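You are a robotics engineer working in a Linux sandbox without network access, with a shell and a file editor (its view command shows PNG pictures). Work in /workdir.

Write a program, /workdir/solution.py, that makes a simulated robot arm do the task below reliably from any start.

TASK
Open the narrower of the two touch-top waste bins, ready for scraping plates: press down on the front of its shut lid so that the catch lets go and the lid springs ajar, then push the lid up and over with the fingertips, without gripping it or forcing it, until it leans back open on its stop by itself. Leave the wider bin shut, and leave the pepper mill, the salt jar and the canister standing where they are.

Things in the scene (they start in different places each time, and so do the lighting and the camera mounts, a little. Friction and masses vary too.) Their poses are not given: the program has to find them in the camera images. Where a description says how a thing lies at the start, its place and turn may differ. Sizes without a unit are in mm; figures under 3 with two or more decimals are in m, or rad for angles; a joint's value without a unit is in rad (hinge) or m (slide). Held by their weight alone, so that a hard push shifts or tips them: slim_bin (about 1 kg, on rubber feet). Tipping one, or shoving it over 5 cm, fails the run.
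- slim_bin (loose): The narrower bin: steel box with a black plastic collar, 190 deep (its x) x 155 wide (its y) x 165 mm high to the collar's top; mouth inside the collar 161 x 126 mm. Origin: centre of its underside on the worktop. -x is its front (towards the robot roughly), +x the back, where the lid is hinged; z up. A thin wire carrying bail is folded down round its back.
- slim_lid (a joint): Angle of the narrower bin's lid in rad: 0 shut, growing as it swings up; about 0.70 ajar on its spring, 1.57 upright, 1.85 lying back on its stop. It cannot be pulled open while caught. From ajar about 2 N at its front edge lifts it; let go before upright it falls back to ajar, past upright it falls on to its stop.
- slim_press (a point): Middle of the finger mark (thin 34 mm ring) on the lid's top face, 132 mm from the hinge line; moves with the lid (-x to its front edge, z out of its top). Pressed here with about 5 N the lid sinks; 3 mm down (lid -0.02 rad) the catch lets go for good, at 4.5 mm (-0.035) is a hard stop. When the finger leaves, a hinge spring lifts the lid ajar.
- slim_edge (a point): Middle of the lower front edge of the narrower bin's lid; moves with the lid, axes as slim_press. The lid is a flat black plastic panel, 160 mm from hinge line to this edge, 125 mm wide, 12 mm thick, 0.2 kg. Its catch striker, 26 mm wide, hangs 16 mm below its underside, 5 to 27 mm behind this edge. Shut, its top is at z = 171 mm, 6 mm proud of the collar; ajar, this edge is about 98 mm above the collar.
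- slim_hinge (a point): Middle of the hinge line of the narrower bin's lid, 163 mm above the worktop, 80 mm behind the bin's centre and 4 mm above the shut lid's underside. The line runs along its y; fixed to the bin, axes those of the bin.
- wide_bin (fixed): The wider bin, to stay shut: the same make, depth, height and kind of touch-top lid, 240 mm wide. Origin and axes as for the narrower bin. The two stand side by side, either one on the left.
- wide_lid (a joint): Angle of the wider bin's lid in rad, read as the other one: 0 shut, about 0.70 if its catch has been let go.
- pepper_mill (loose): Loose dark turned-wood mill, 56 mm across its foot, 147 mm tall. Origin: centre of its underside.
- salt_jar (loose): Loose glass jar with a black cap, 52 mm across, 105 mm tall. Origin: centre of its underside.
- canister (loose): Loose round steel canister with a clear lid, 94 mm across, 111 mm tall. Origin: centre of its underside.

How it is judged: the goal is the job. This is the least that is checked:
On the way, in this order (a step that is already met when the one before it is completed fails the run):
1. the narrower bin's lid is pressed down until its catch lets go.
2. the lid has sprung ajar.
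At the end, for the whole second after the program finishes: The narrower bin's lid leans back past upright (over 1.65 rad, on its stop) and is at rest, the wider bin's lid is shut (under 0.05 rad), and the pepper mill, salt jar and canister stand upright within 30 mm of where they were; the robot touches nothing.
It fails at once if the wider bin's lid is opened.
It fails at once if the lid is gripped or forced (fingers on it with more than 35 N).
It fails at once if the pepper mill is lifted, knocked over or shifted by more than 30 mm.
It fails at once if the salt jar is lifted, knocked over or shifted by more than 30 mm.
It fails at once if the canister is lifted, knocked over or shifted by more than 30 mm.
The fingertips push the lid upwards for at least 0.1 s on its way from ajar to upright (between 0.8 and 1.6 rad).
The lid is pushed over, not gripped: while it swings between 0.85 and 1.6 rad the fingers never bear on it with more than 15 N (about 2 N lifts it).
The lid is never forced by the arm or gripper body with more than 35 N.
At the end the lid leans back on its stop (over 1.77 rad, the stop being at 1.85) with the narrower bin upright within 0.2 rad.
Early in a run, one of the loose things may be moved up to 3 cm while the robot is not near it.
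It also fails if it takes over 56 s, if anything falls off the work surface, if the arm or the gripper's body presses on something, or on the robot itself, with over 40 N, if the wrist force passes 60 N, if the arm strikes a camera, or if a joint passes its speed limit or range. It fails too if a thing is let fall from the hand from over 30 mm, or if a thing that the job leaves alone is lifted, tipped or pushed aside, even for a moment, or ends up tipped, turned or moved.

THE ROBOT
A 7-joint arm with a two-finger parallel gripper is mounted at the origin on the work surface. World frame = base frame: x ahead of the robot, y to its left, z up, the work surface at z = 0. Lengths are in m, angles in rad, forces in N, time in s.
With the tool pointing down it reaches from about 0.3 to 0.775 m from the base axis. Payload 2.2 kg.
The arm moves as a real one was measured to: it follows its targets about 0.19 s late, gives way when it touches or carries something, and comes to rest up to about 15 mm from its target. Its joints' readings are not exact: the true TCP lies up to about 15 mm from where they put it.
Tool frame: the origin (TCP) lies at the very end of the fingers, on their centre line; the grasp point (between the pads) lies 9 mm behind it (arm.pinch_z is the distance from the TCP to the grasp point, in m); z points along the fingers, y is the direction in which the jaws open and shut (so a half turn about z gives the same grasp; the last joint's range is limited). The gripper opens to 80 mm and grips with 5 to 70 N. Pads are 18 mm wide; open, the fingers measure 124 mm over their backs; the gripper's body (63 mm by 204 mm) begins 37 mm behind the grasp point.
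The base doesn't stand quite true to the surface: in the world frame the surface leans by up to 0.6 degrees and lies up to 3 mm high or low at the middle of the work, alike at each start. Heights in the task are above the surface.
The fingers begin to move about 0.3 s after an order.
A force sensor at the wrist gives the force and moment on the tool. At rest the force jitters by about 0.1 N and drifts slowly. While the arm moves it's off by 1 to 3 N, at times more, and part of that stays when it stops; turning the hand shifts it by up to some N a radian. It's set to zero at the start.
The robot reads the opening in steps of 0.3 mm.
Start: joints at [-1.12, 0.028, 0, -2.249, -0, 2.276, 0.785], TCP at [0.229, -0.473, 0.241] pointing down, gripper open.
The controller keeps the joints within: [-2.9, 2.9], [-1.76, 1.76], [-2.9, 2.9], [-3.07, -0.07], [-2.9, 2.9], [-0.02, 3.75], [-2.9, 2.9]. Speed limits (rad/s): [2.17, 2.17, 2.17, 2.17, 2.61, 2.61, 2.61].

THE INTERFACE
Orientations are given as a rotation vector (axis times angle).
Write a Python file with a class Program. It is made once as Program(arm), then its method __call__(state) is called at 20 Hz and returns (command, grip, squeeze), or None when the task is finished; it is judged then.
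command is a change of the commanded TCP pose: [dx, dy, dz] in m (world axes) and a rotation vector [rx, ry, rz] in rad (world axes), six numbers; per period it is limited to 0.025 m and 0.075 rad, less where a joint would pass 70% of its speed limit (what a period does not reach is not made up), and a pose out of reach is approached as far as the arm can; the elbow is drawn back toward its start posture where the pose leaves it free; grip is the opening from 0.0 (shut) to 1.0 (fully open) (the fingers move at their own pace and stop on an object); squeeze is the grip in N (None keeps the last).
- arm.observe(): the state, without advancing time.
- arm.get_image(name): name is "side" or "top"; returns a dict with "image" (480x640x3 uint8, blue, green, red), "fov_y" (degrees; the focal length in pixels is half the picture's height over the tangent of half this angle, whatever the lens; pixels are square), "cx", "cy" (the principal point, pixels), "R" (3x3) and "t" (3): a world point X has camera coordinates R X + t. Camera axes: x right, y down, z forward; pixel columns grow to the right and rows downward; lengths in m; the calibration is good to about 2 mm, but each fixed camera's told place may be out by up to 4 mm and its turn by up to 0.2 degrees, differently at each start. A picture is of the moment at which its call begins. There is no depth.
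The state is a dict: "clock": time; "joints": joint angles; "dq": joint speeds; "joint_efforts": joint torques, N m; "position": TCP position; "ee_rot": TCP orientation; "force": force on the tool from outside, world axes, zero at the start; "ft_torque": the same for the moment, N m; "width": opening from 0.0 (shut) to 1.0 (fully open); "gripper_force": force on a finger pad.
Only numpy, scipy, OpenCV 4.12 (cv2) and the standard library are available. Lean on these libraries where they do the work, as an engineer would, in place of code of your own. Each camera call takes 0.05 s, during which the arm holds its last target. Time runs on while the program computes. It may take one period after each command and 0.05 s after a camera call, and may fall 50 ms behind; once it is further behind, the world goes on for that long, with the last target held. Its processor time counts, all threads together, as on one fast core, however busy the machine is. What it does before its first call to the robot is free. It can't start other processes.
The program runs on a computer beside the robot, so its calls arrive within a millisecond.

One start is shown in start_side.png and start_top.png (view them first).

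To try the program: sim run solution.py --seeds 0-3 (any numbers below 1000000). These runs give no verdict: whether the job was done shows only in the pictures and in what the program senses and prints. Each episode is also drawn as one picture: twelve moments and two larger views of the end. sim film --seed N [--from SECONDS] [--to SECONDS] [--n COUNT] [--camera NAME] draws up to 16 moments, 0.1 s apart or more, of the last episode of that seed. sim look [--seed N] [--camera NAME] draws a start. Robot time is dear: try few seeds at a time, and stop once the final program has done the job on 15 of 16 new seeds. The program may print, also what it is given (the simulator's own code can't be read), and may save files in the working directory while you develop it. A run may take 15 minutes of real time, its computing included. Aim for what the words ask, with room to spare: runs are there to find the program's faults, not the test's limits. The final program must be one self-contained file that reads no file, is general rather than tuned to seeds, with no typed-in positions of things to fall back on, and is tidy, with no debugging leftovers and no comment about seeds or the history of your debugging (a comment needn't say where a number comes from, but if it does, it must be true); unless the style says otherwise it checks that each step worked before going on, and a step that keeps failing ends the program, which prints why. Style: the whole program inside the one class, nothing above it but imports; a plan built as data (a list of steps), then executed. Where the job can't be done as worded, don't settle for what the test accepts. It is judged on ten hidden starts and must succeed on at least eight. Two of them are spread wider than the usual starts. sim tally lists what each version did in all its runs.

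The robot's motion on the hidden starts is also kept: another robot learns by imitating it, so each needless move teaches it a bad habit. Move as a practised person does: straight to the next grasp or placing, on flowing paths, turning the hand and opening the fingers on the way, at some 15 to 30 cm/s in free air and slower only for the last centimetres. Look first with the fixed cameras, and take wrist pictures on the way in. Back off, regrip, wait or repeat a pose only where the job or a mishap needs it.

View /workdir/start_side.png

View /workdir/start_top.png

```bash
cd /workdir; ls -la; sim --help; sim run --help; sim look --help; sim film --help; nproc; python3 -c "import numpy, scipy, cv2; print(numpy.__version__, scipy.__version__, cv2.__version__)"
```

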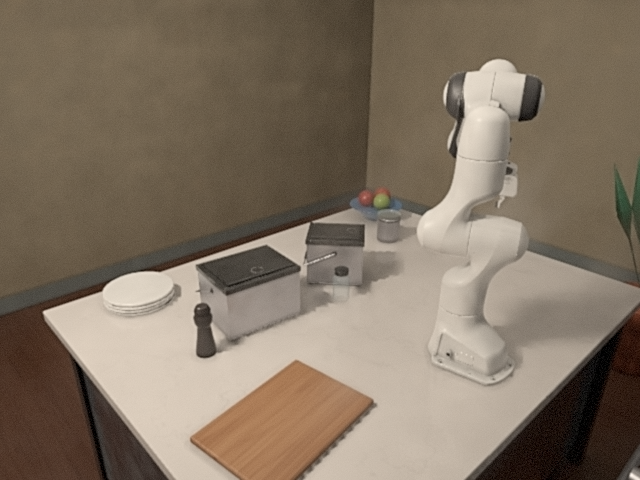

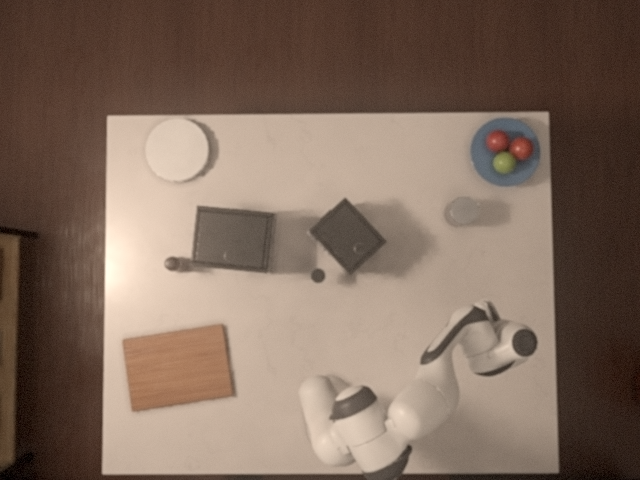

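```text
total 796
drwxr-xr-x  3 agent agent   4096 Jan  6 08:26 .
drwxr-xr-x 23 root  root    4096 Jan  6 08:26 ..
drwxr-xr-x  2 agent agent   4096 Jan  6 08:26 pics
-rw-r--r--  1 agent agent 411099 Jan  1  1970 start_side.png
-rw-r--r--  1 agent agent 387030 Jan  1  1970 start_top.png
usage: sim [-h] {run,look,film,tally} ...

positional arguments:
  {run,look,film,tally}

options:
  -h, --help            show this help message and exit
usage: sim run [-h] [--seeds SEEDS] [--film] program

positional arguments:
  program

options:
  -h, --help     show this help message and exit
  --seeds SEEDS
  --film
usage: sim look [-h] [--seed SEED] [--camera CAMERA]

options:
  -h, --help       show this help message and exit
  --seed SEED
  --camera CAMERA
usage: sim film [-h] [--seed SEED] [--from START] [--to STOP] [--n N]
                [--camera CAMERA]

options:
  -h, --help       show this help message and exit
  --seed SEED
  --from START
  --to STOP
  --n N
  --camera CAMERA
4
2.3.5 1.16.1 4.12.0
```

```bash
cd /workdir; sim look --seed 1; sim look --seed 2 --camera top; ls pics; sim tally
```

```text
picture: /workdir/pics/look_1.png
picture: /workdir/pics/look_2.png
look_1.png
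look_2.png
no runs yet
```

View /workdir/pics/look_1.png

View /workdir/pics/look_2.png

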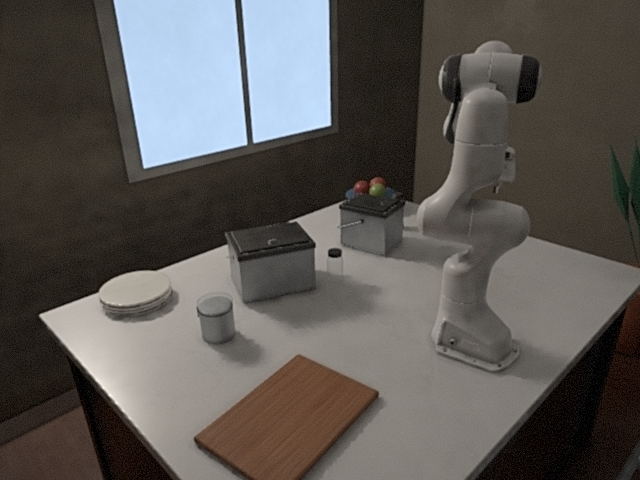

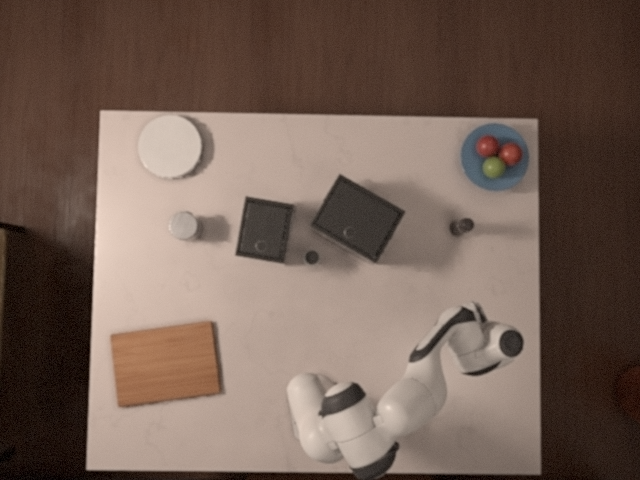

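```bash
cd /workdir; mkdir -p data; cat > grab.py <<'E'
import numpy as np, pickle, time, os
class Program:
    def __init__(self, arm):
        self.arm=arm
    def __call__(self, s):
        d={n:[self.arm.get_image(n) for _ in range(3)] for n in ("top","side")}
        d['state']=s
        import hashlib
        k=len(os.listdir('/workdir/data'))
        pickle.dump(d,open('/workdir/data/g_%d.pkl'%time.time_ns(),'wb'))
        print(s, self.arm.pinch_z, [a for a in dir(self.arm) if a[0]!='_'])
        print({k:v for k,v in d['top'][0].items() if k!='image'})
        print({k:v for k,v in d['side'][0].items() if k!='image'})
        return None
E
time sim run grab.py --seeds 0-1; ls data
```

```text
seed 0: ran (1.6 s)
  peaks (forces smoothed over 0.04 s; joint_speed as a share of its limit): {'wrist_N': 0.05, 'joint_speed': 0.0}
  printed:
    {'clock': 0.0, 'joints': array([-1.12008419e+00,  2.66724311e-02,  1.06592938e-04, -2.24810936e+00,
           -3.93323443e-08,  2.27646096e+00,  7.85406537e-01]), 'dq': array([-2.82417463e-03, -1.02556044e-03, -2.14393501e-03, -8.55933663e-05,
            1.22290033e-03,  3.83056443e-03,  5.02328170e-04]), 'joint_efforts': array([ 6.92816893e-03, -2.89616691e+01,  5.39711232e-02,  2.06288831e+01,
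            4.69612013e-01,  2.19858296e+00, -3.43683018e-02]), 'position': array([ 0.22890802, -0.47288617,  0.24197447]), 'ee_rot': array([ 2.66098681e+00, -1.66828061e+00,  2.23648171e-03]), 'force': array([0., 0., 0.]), 'ft_torque': array([-0.00190081, -0.00122952, -0.00285913]), 'gripper_force': 0.0, 'width': 0.9994285714285716} 0.0088 ['PlanningError', 'get_image', 'observe', 'pinch_z']
    {'fov_y': 43.43100505612586, 'cx': 316.82895583025686, 'cy': 246.26686687176996, 'R': array([[-0.00593693, -0.99997454,  0.00395834],
           [-0.99791379,  0.00567012, -0.0643111 ],
           [ 0.06428702, -0.0043319 , -0.99792205]]), 't': array([0.00839844, 0.49853899, 1.97668939])}
    {'fov_y': 50.82745502896302, 'cx': 322.36062764692747, 'cy': 244.7355070739216, 'R': array([[-0.68513765, -0.72823179,  0.01627458],
           [-0.31413788,  0.27524281, -0.90860266],
           [ 0.65719388, -0.62763035, -0.4173444 ]]), 't': array([0.34005404, 0.25899724, 1.31806284])}
seed 1: ran (1.6 s)
  peaks (forces smoothed over 0.04 s; joint_speed as a share of its limit): {'wrist_N': 0.05, 'joint_speed': 0.0}
  printed:
    {'clock': 0.0, 'joints': array([-1.12008011e+00,  2.66761667e-02,  1.00908352e-04, -2.24811342e+00,
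            1.11213655e-06,  2.27647174e+00,  7.85398480e-01]), 'dq': array([-2.40930789e-03,  2.80525336e-05,  3.26880737e-03,  2.36873792e-03,
            1.57902473e-03,  1.67708216e-03,  1.31512773e-03]), 'joint_efforts': array([ 8.10186230e-03, -2.89529357e+01,  5.81695838e-02,  2.06392792e+01,
            4.77391609e-01,  2.20193719e+00, -3.45050432e-02]), 'position': array([ 0.22890753, -0.47288683,  0.2419717 ]), 'ee_rot': array([ 2.66099074e+00, -1.66827250e+00,  2.24105616e-03]), 'force': array([0., 0., 0.]), 'ft_torque': array([ 0.00282141, -0.00645526,  0.00190986]), 'gripper_force': 0.0, 'width': 0.9994285714285716} 0.0088 ['PlanningError', 'get_image', 'observe', 'pinch_z']
    {'fov_y': 43.43100505612586, 'cx': 316.82895583025686, 'cy': 246.26686687176996, 'R': array([[-2.02297971e-02, -9.99795175e-01,  6.02682324e-04],
           [-9.97356456e-01,  2.01383656e-02, -6.98179414e-02],
           [ 6.97915039e-02, -2.01349190e-03, -9.97559568e-01]]), 't': array([0.0299868 , 0.49553075, 1.99750744])}
    {'fov_y': 50.82745502896302, 'cx': 322.36062764692747, 'cy': 244.7355070739216, 'R': array([[-0.69866982, -0.71517277, -0.01970763],
           [-0.29054903,  0.30880131, -0.90566164],
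           [ 0.65379029, -0.62703243, -0.42354291]]), 't': array([0.35789683, 0.2441915 , 1.33587584])}
2 run
g_1799224000192063352.pkl
g_1799224000687932847.pkl

real	0m2.888s
user	0m0.020s
sys	0m0.004s
```

```bash
cd /workdir; rm data/*; sed -i '/print/d' grab.py; for s in $(seq 0 23); do sim run grab.py --seeds $s >/dev/null; mv data/g_* data/s$s.pkl; done; cat > mont.py <<'E'
import pickle,cv2,numpy as np
for b in range(2):
    ims=[]
    for s in range(b*12,b*12+12):
        d=pickle.load(open(f'data/s{s}.pkl','rb'))
        im=d['top'][0]['image'][100:340,90:570].copy()
        cv2.putText(im,str(s),(5,20),0,.7,(0,255,255),2); ims.append(im)
    cv2.imwrite(f'pics/m{b}.png',np.vstack([np.hstack(ims[i*3:i*3+3]) for i in range(4)]))
E
python3 mont.py
```

View /workdir/pics/m0.png

View /workdir/pics/m1.png

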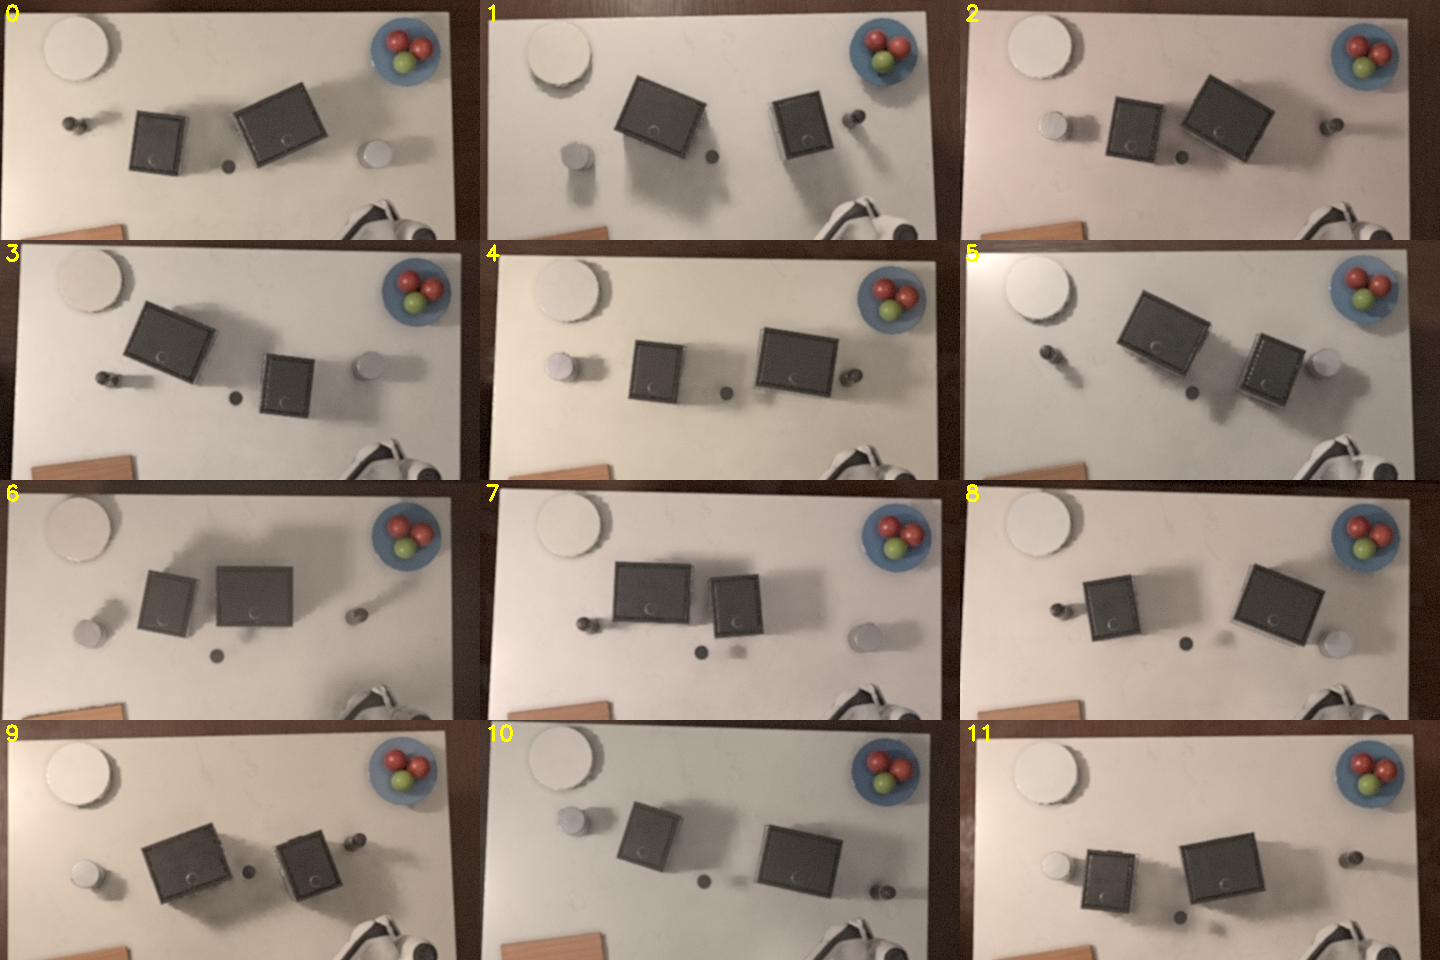

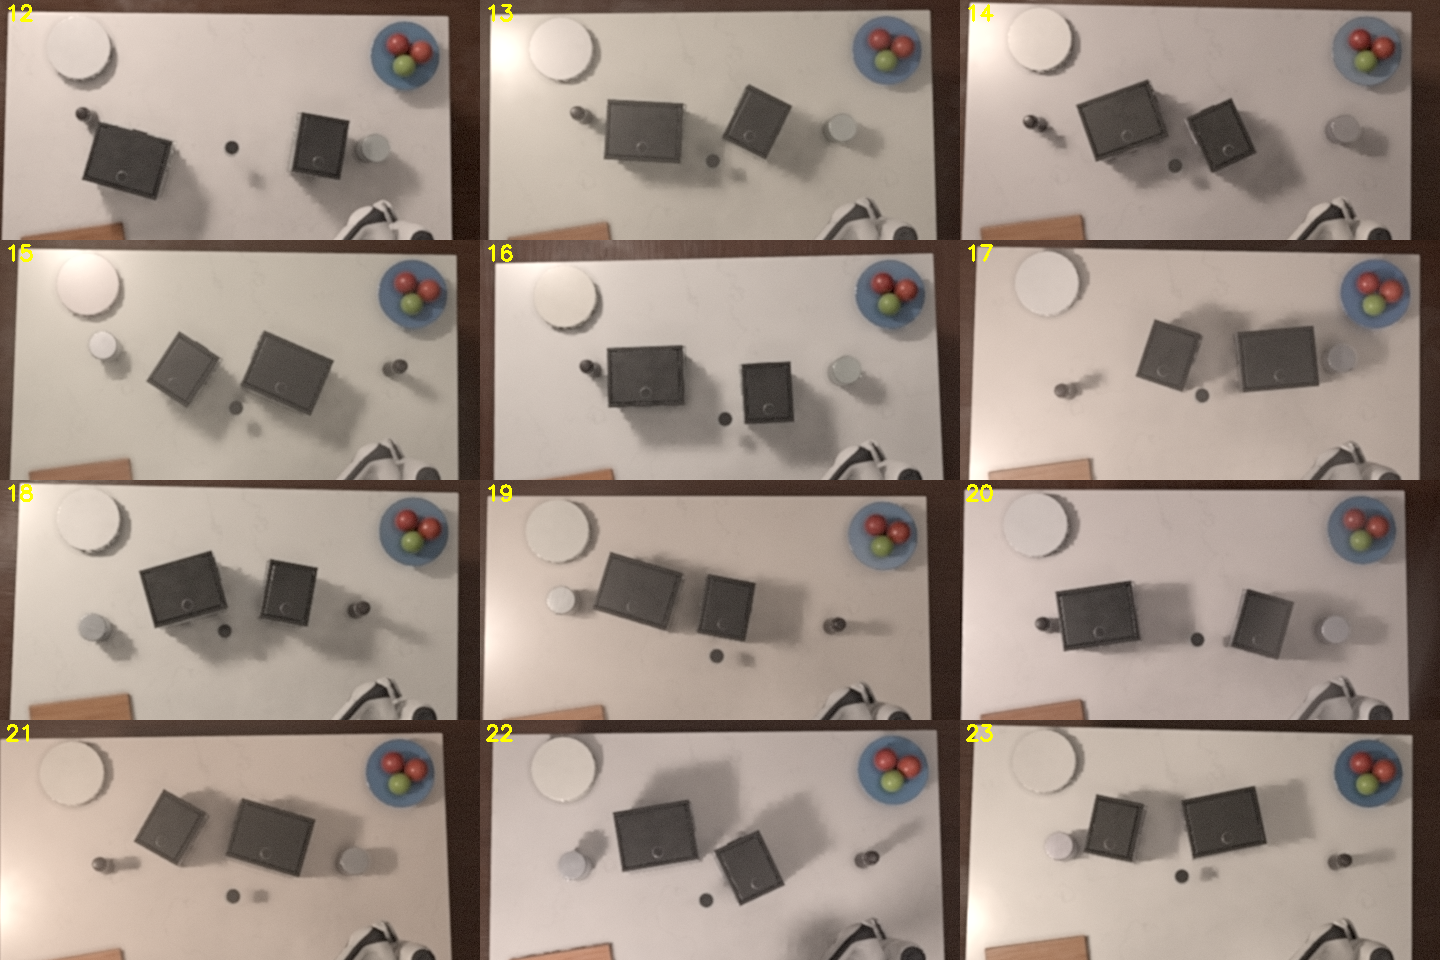

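```bash
cd /workdir; cat > per.py <<'E'
import numpy as np, cv2, pickle, time
from scipy.optimize import least_squares
from scipy.ndimage import map_coordinates
def project(c,X):
    p=np.asarray(X)@c['R'].T+c['t']; f=240/np.tan(np.radians(c['fov_y'])/2)
    return p[...,:2]/p[...,2:]*f+[c['cx'],c['cy']]
def sample(c,g,X):
    uv=project(c,X)
    return map_coordinates(g,[uv[...,1],uv[...,0]],order=1,mode='nearest')
def search(c):
    g=cv2.cvtColor(c['image'],cv2.COLOR_BGR2GRAY).astype(np.float32)
    cell=.005
    X,Y=np.meshgrid(np.arange(.2,.95,cell),np.arange(-.62,.62,cell),indexing='ij')
    m=np.log(sample(c,g,np.stack([X,Y,X*0+.165],-1))+5)
    table=np.median(m)
    dark=np.clip((table-m-.35)/.35,0,1).astype(np.float32)
    out=[]
    for w in (.24,.155):
        n=35;u,v=np.meshgrid(*[np.arange(-n,n+1)*cell]*2,indexing='ij');best=(-9,)
        for yaw in np.radians(np.arange(-90,90,6)):
            a=u*np.cos(yaw)+v*np.sin(yaw);b=-u*np.sin(yaw)+v*np.cos(yaw)
            d=np.maximum(abs(a)-.095,abs(b)-w/2)
            i=d<0;o=(d>0)&(d<.02)
            k=(i/i.sum()-o/o.sum()).astype(np.float32)
            s=cv2.filter2D(dark,-1,k,borderType=cv2.BORDER_REPLICATE)
            if out: s[np.hypot(X-out[0][1],Y-out[0][2])<.15]=-9
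            j=np.unravel_index(s.argmax(),s.shape)
            if s[j]>best[0]:best=(s[j],X[j],Y[j],yaw)
        out.append(best)
    return out
if __name__=='__main__':
  for s in range(24):
    d=pickle.load(open(f'data/s{s}.pkl','rb'));t=time.process_time()
    o=search(d['top'][0]);print(s,np.round(o,3).tolist(),round(time.process_time()-t,3), 'rel yaw',np.round(o[1][3]-np.arctan2(o[1][2],o[1][1]),2))
E
python3 per.py
cat > kin.py <<'E'
import numpy as np
from scipy.spatial.transform import Rotation as Rot
A=[0,0,0,.0825,-.0825,0,.088];D=[.333,0,.316,0,.384,0,0];AL=np.array([0,-1,1,1,-1,1,1])*np.pi/2
def fk(q):
    T=np.eye(4);F=[]
    for a,d,al,t in zip(A,D,AL,q):
        ca,sa,c,s=np.cos(al),np.sin(al),np.cos(t),np.sin(t)
        T=T@np.array([[c,-s,0,a],[s*ca,c*ca,-sa,-d*sa],[s*sa,c*sa,ca,d*ca],[0,0,0,1]]);F.append(T)
    E=np.eye(4);E[:3,:3]=Rot.from_rotvec([0,0,-np.pi/4]).as_matrix();E[2,3]=.107+.1122
    T=T@E
    J=np.array([np.r_[np.cross(f[:3,2],T[:3,3]-f[:3,3]),f[:3,2]] for f in F]).T
    return T,J
q0=np.array([-1.12,.028,0,-2.249,0,2.276,.785])
def go(q,p,R,n=60):
    T0,_=fk(q);r0=Rot.from_matrix(T0[:3,:3]);dr=(R*r0.inv()).as_rotvec();sm=9
    for s in np.linspace(0,1,n):
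        for k in range(2):
            T,J=fk(q);e=np.r_[T0[:3,3]+s*(p-T0[:3,3])-T[:3,3],(Rot.from_rotvec(s*dr)*r0*Rot.from_matrix(T[:3,:3]).inv()).as_rotvec()]
            Ji=J.T@np.linalg.inv(J@J.T+1e-4*np.eye(6));q=q+Ji@e+(np.eye(7)-Ji@J)@(q0-q)*.03
        sm=min(sm,np.linalg.svd(J)[1][-1])
    return q,sm
def ori(yaw,a): return Rot.from_euler('ZYX',[yaw,-a,np.pi])
if __name__=='__main__':
  print(fk([-1.12008419e+00,  2.66724311e-02,  1.06592938e-04, -2.24810936e+00,0,  2.27646096e+00,  7.85406537e-01])[0])
  for al in (.6,.8,1.0):
   for x,y,yaw in [(.47,-.15,.7),(.47,-.25,-.6),(.47,.15,-.7),(.5,.25,.6),(.65,.25,-.6),(.65,-.25,.6),(.5,0.1,0)]:
    P=lambda a,z:np.array([x+a*np.cos(yaw),y+a*np.sin(yaw),z])
    q,s=go(q0,P(-.052,.17),ori(yaw,.5));q1,s1=go(q,P(-.12,.2),ori(yaw,al));q2,s2=go(q1,P(.1,.3),ori(yaw,al))
    print(al,(x,y,yaw),q1.round(2),q2.round(2),np.round([s,s1,s2],3))
E
python3 kin.py
```

```text
0 [[0.927, 0.555, -0.16, 0.419], [0.888, 0.5, 0.215, -0.105]] 0.122 rel yaw -0.51
1 [[0.855, 0.575, 0.16, -0.419], [0.933, 0.545, -0.28, 0.209]] 0.121 rel yaw 0.68
2 [[0.795, 0.58, -0.12, -0.524], [0.832, 0.54, 0.17, -0.105]] 0.115 rel yaw -0.41
3 [[0.862, 0.605, 0.21, -0.419], [0.922, 0.475, -0.155, -0.105]] 0.117 rel yaw 0.21
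4 [[0.904, 0.57, -0.255, -0.105], [0.896, 0.535, 0.18, -0.105]] 0.116 rel yaw -0.43
5 [[0.825, 0.64, 0.08, -0.524], [0.595, 0.525, -0.255, -0.419]] 0.115 rel yaw 0.03
6 [[0.962, 0.59, -0.08, 0.0], [0.858, 0.565, 0.185, -0.209]] 0.114 rel yaw -0.53
7 [[0.933, 0.585, 0.195, 0.0], [0.79, 0.555, -0.06, 0.105]] 0.114 rel yaw 0.21
8 [[0.922, 0.56, -0.285, -0.314], [0.886, 0.535, 0.23, 0.209]] 0.115 rel yaw -0.2
9 [[0.818, 0.505, 0.135, 0.314], [0.779, 0.49, -0.24, 0.314]] 0.114 rel yaw 0.77
10 [[0.926, 0.49, -0.285, -0.209], [0.842, 0.555, 0.185, -0.314]] 0.116 rel yaw -0.64
11 [[0.847, 0.475, -0.085, 0.209], [0.844, 0.44, 0.27, -0.105]] 0.118 rel yaw -0.66
12 [[0.84, 0.445, 0.315, -0.314], [0.77, 0.49, -0.28, -0.105]] 0.114 rel yaw 0.41
13 [[0.811, 0.535, 0.21, 0.0], [0.909, 0.56, -0.14, -0.419]] 0.115 rel yaw -0.17
14 [[0.744, 0.54, 0.205, 0.419], [0.81, 0.5, -0.1, 0.419]] 0.114 rel yaw 0.62
15 [[0.879, 0.515, -0.155, -0.419], [0.71, 0.52, 0.165, -0.524]] 0.114 rel yaw -0.83
16 [[0.864, 0.53, 0.205, 0.0], [0.863, 0.47, -0.165, 0.0]] 0.112 rel yaw 0.34
17 [[0.853, 0.565, -0.24, 0.105], [0.893, 0.57, 0.09, -0.314]] 0.112 rel yaw -0.47
18 [[0.84, 0.58, 0.165, 0.314], [0.839, 0.575, -0.16, -0.209]] 0.112 rel yaw 0.06
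19 [[0.781, 0.605, 0.215, -0.314], [0.812, 0.555, -0.055, -0.209]] 0.111 rel yaw -0.11
20 [[0.844, 0.505, 0.27, 0.105], [0.92, 0.48, -0.24, -0.314]] 0.111 rel yaw 0.15
21 [[0.901, 0.59, -0.13, -0.314], [0.765, 0.625, 0.17, -0.524]] 0.112 rel yaw -0.79
22 [[0.902, 0.585, 0.18, 0.209], [0.925, 0.48, -0.105, 0.419]] 0.112 rel yaw 0.63
23 [[0.937, 0.615, -0.1, 0.209], [0.839, 0.59, 0.24, -0.209]] 0.11 rel yaw -0.6
[[ 4.35694421e-01 -9.00094346e-01  7.34176673e-04  2.28908023e-01]
 [-9.00093079e-01 -4.35695040e-01 -1.51016514e-03 -4.72886171e-01]
 [ 1.67916824e-03 -2.85681638e-06 -9.99998590e-01  2.41974472e-01]
 [ 0.00000000e+00  0.00000000e+00  0.00000000e+00  1.00000000e+00]]
0.6 (0.47, -0.15, 0.7) [-0.81 -0.12  0.1  -2.59  0.91  2.34 -1.33] [-0.57 -0.09  0.32 -2.33  0.84  2.43 -0.77] [0.183 0.187 0.202]
0.6 (0.47, -0.25, -0.6) [-0.55 -0.22 -0.14 -2.75 -1.84  3.17  2.54] [-0.81  0.07  0.28 -2.27 -0.29  2.93  1.12] [0.013 0.023 0.027]
0.6 (0.47, 0.15, -0.7) [-0.65 -0.75  1.48 -2.65  0.29  2.59  2.04] [-1.17 -0.53  1.38 -2.39  0.07  2.64  1.71] [0.085 0.099 0.114]
0.6 (0.5, 0.25, 0.6) [-0.33 -0.27  0.95 -2.72  1.72  2.96 -0.81] [-0.23  0.19  0.71 -2.18 -0.12  2.92  0.73] [0.039 0.038 0.051]
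0.6 (0.65, 0.25, -0.6) [ 0.27  0.38  0.4  -1.98 -1.    2.26  2.71] [ 0.14  0.51  0.25 -1.53 -0.8   2.25  2.18] [0.045 0.179 0.148]
0.6 (0.65, -0.25, 0.6) [-1.52  0.55  0.96 -2.05  0.24  2.56 -0.69] [-0.93  0.62  0.74 -1.58  0.12  2.42 -0.26] [0.161 0.146 0.132]
0.6 (0.5, 0.1, 0) [-0.23 -0.39  0.62 -3.07  0.06  3.31  1.14] [-0.66  0.01  0.8  -2.34 -0.41  2.93  1.3 ] [0.026 0.026 0.043]
0.8 (0.47, -0.15, 0.7) [-0.89 -0.08  0.09 -2.58  1.1   2.2  -1.53] [-0.62 -0.09  0.33 -2.36  1.17  2.4  -1.06] [0.183 0.187 0.21 ]
0.8 (0.47, -0.25, -0.6) [ 0.07 -0.32 -0.67 -2.76 -2.44  2.9   3.12] [-0.66  0.11  0.02 -2.25 -1.15  3.18  1.9 ] [0.013 0.028 0.031]
0.8 (0.47, 0.15, -0.7) [-0.65 -0.94  1.58 -2.66  0.29  2.61  2.14] [-1.19 -0.75  1.45 -2.46  0.16  2.8   1.74] [0.085 0.099 0.149]
0.8 (0.5, 0.25, 0.6) [-0.71 -0.69  1.32 -2.79  2.19  2.53 -1.02] [-1.31 -0.71  1.7  -2.12  1.71  2.57 -0.49] [0.039 0.022 0.103]
0.8 (0.65, 0.25, -0.6) [ 0.3   0.4   0.43 -1.99 -1.24  2.15  2.91] [ 0.14  0.5   0.28 -1.61 -1.11  2.27  2.42] [0.045 0.179 0.16 ]
0.8 (0.65, -0.25, 0.6) [-1.75  0.8   1.18 -2.08  0.12  2.63 -0.7 ] [-1.18  0.76  1.04 -1.69  0.07  2.6  -0.32] [0.161 0.153 0.14 ]
0.8 (0.5, 0.1, 0) [-0.58 -0.29  1.09 -3.12  0.29  3.7   1.07] [-1.56 -0.18  1.73 -2.46 -0.    3.27  1.04] [0.026 0.026 0.038]
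1.0 (0.47, -0.15, 0.7) [-0.98 -0.01  0.09 -2.56  1.22  2.03 -1.69] [-0.68 -0.08  0.34 -2.39  1.44  2.3  -1.31] [0.183 0.187 0.214]
1.0 (0.47, -0.25, -0.6) [-0.03 -0.33 -0.49 -2.85 -2.73  2.68  3.49] [-0.93  0.14  0.36 -2.07 -2.49  3.07  3.25] [0.013 0.028 0.073]
1.0 (0.47, 0.15, -0.7) [-0.64 -1.13  1.67 -2.66  0.27  2.6   2.24] [-1.21 -0.96  1.52 -2.52  0.22  2.93  1.81] [0.085 0.099 0.179]
1.0 (0.5, 0.25, 0.6) [-0.73 -0.77  1.36 -2.86  2.53  2.37 -1.24] [-1.25 -0.98  1.6  -2.19  2.19  2.39 -0.69] [0.039 0.02  0.113]
1.0 (0.65, 0.25, -0.6) [ 0.34  0.44  0.45 -1.99 -1.44  1.99  3.06] [ 0.12  0.5   0.33 -1.66 -1.42  2.22  2.66] [0.045 0.179 0.169]
1.0 (0.65, -0.25, 0.6) [-1.88  1.07  1.29 -2.1   0.    2.67 -0.72] [-1.35  0.99  1.25 -1.76 -0.07  2.74 -0.35] [0.161 0.154 0.158]
1.0 (0.5, 0.1, 0) [-1.24 -0.51  1.77 -3.14  0.17  4.06  1.4 ] [-1.69 -0.35  1.81 -2.51 -0.17  3.59  1.29] [0.026 0.026 0.055]
```

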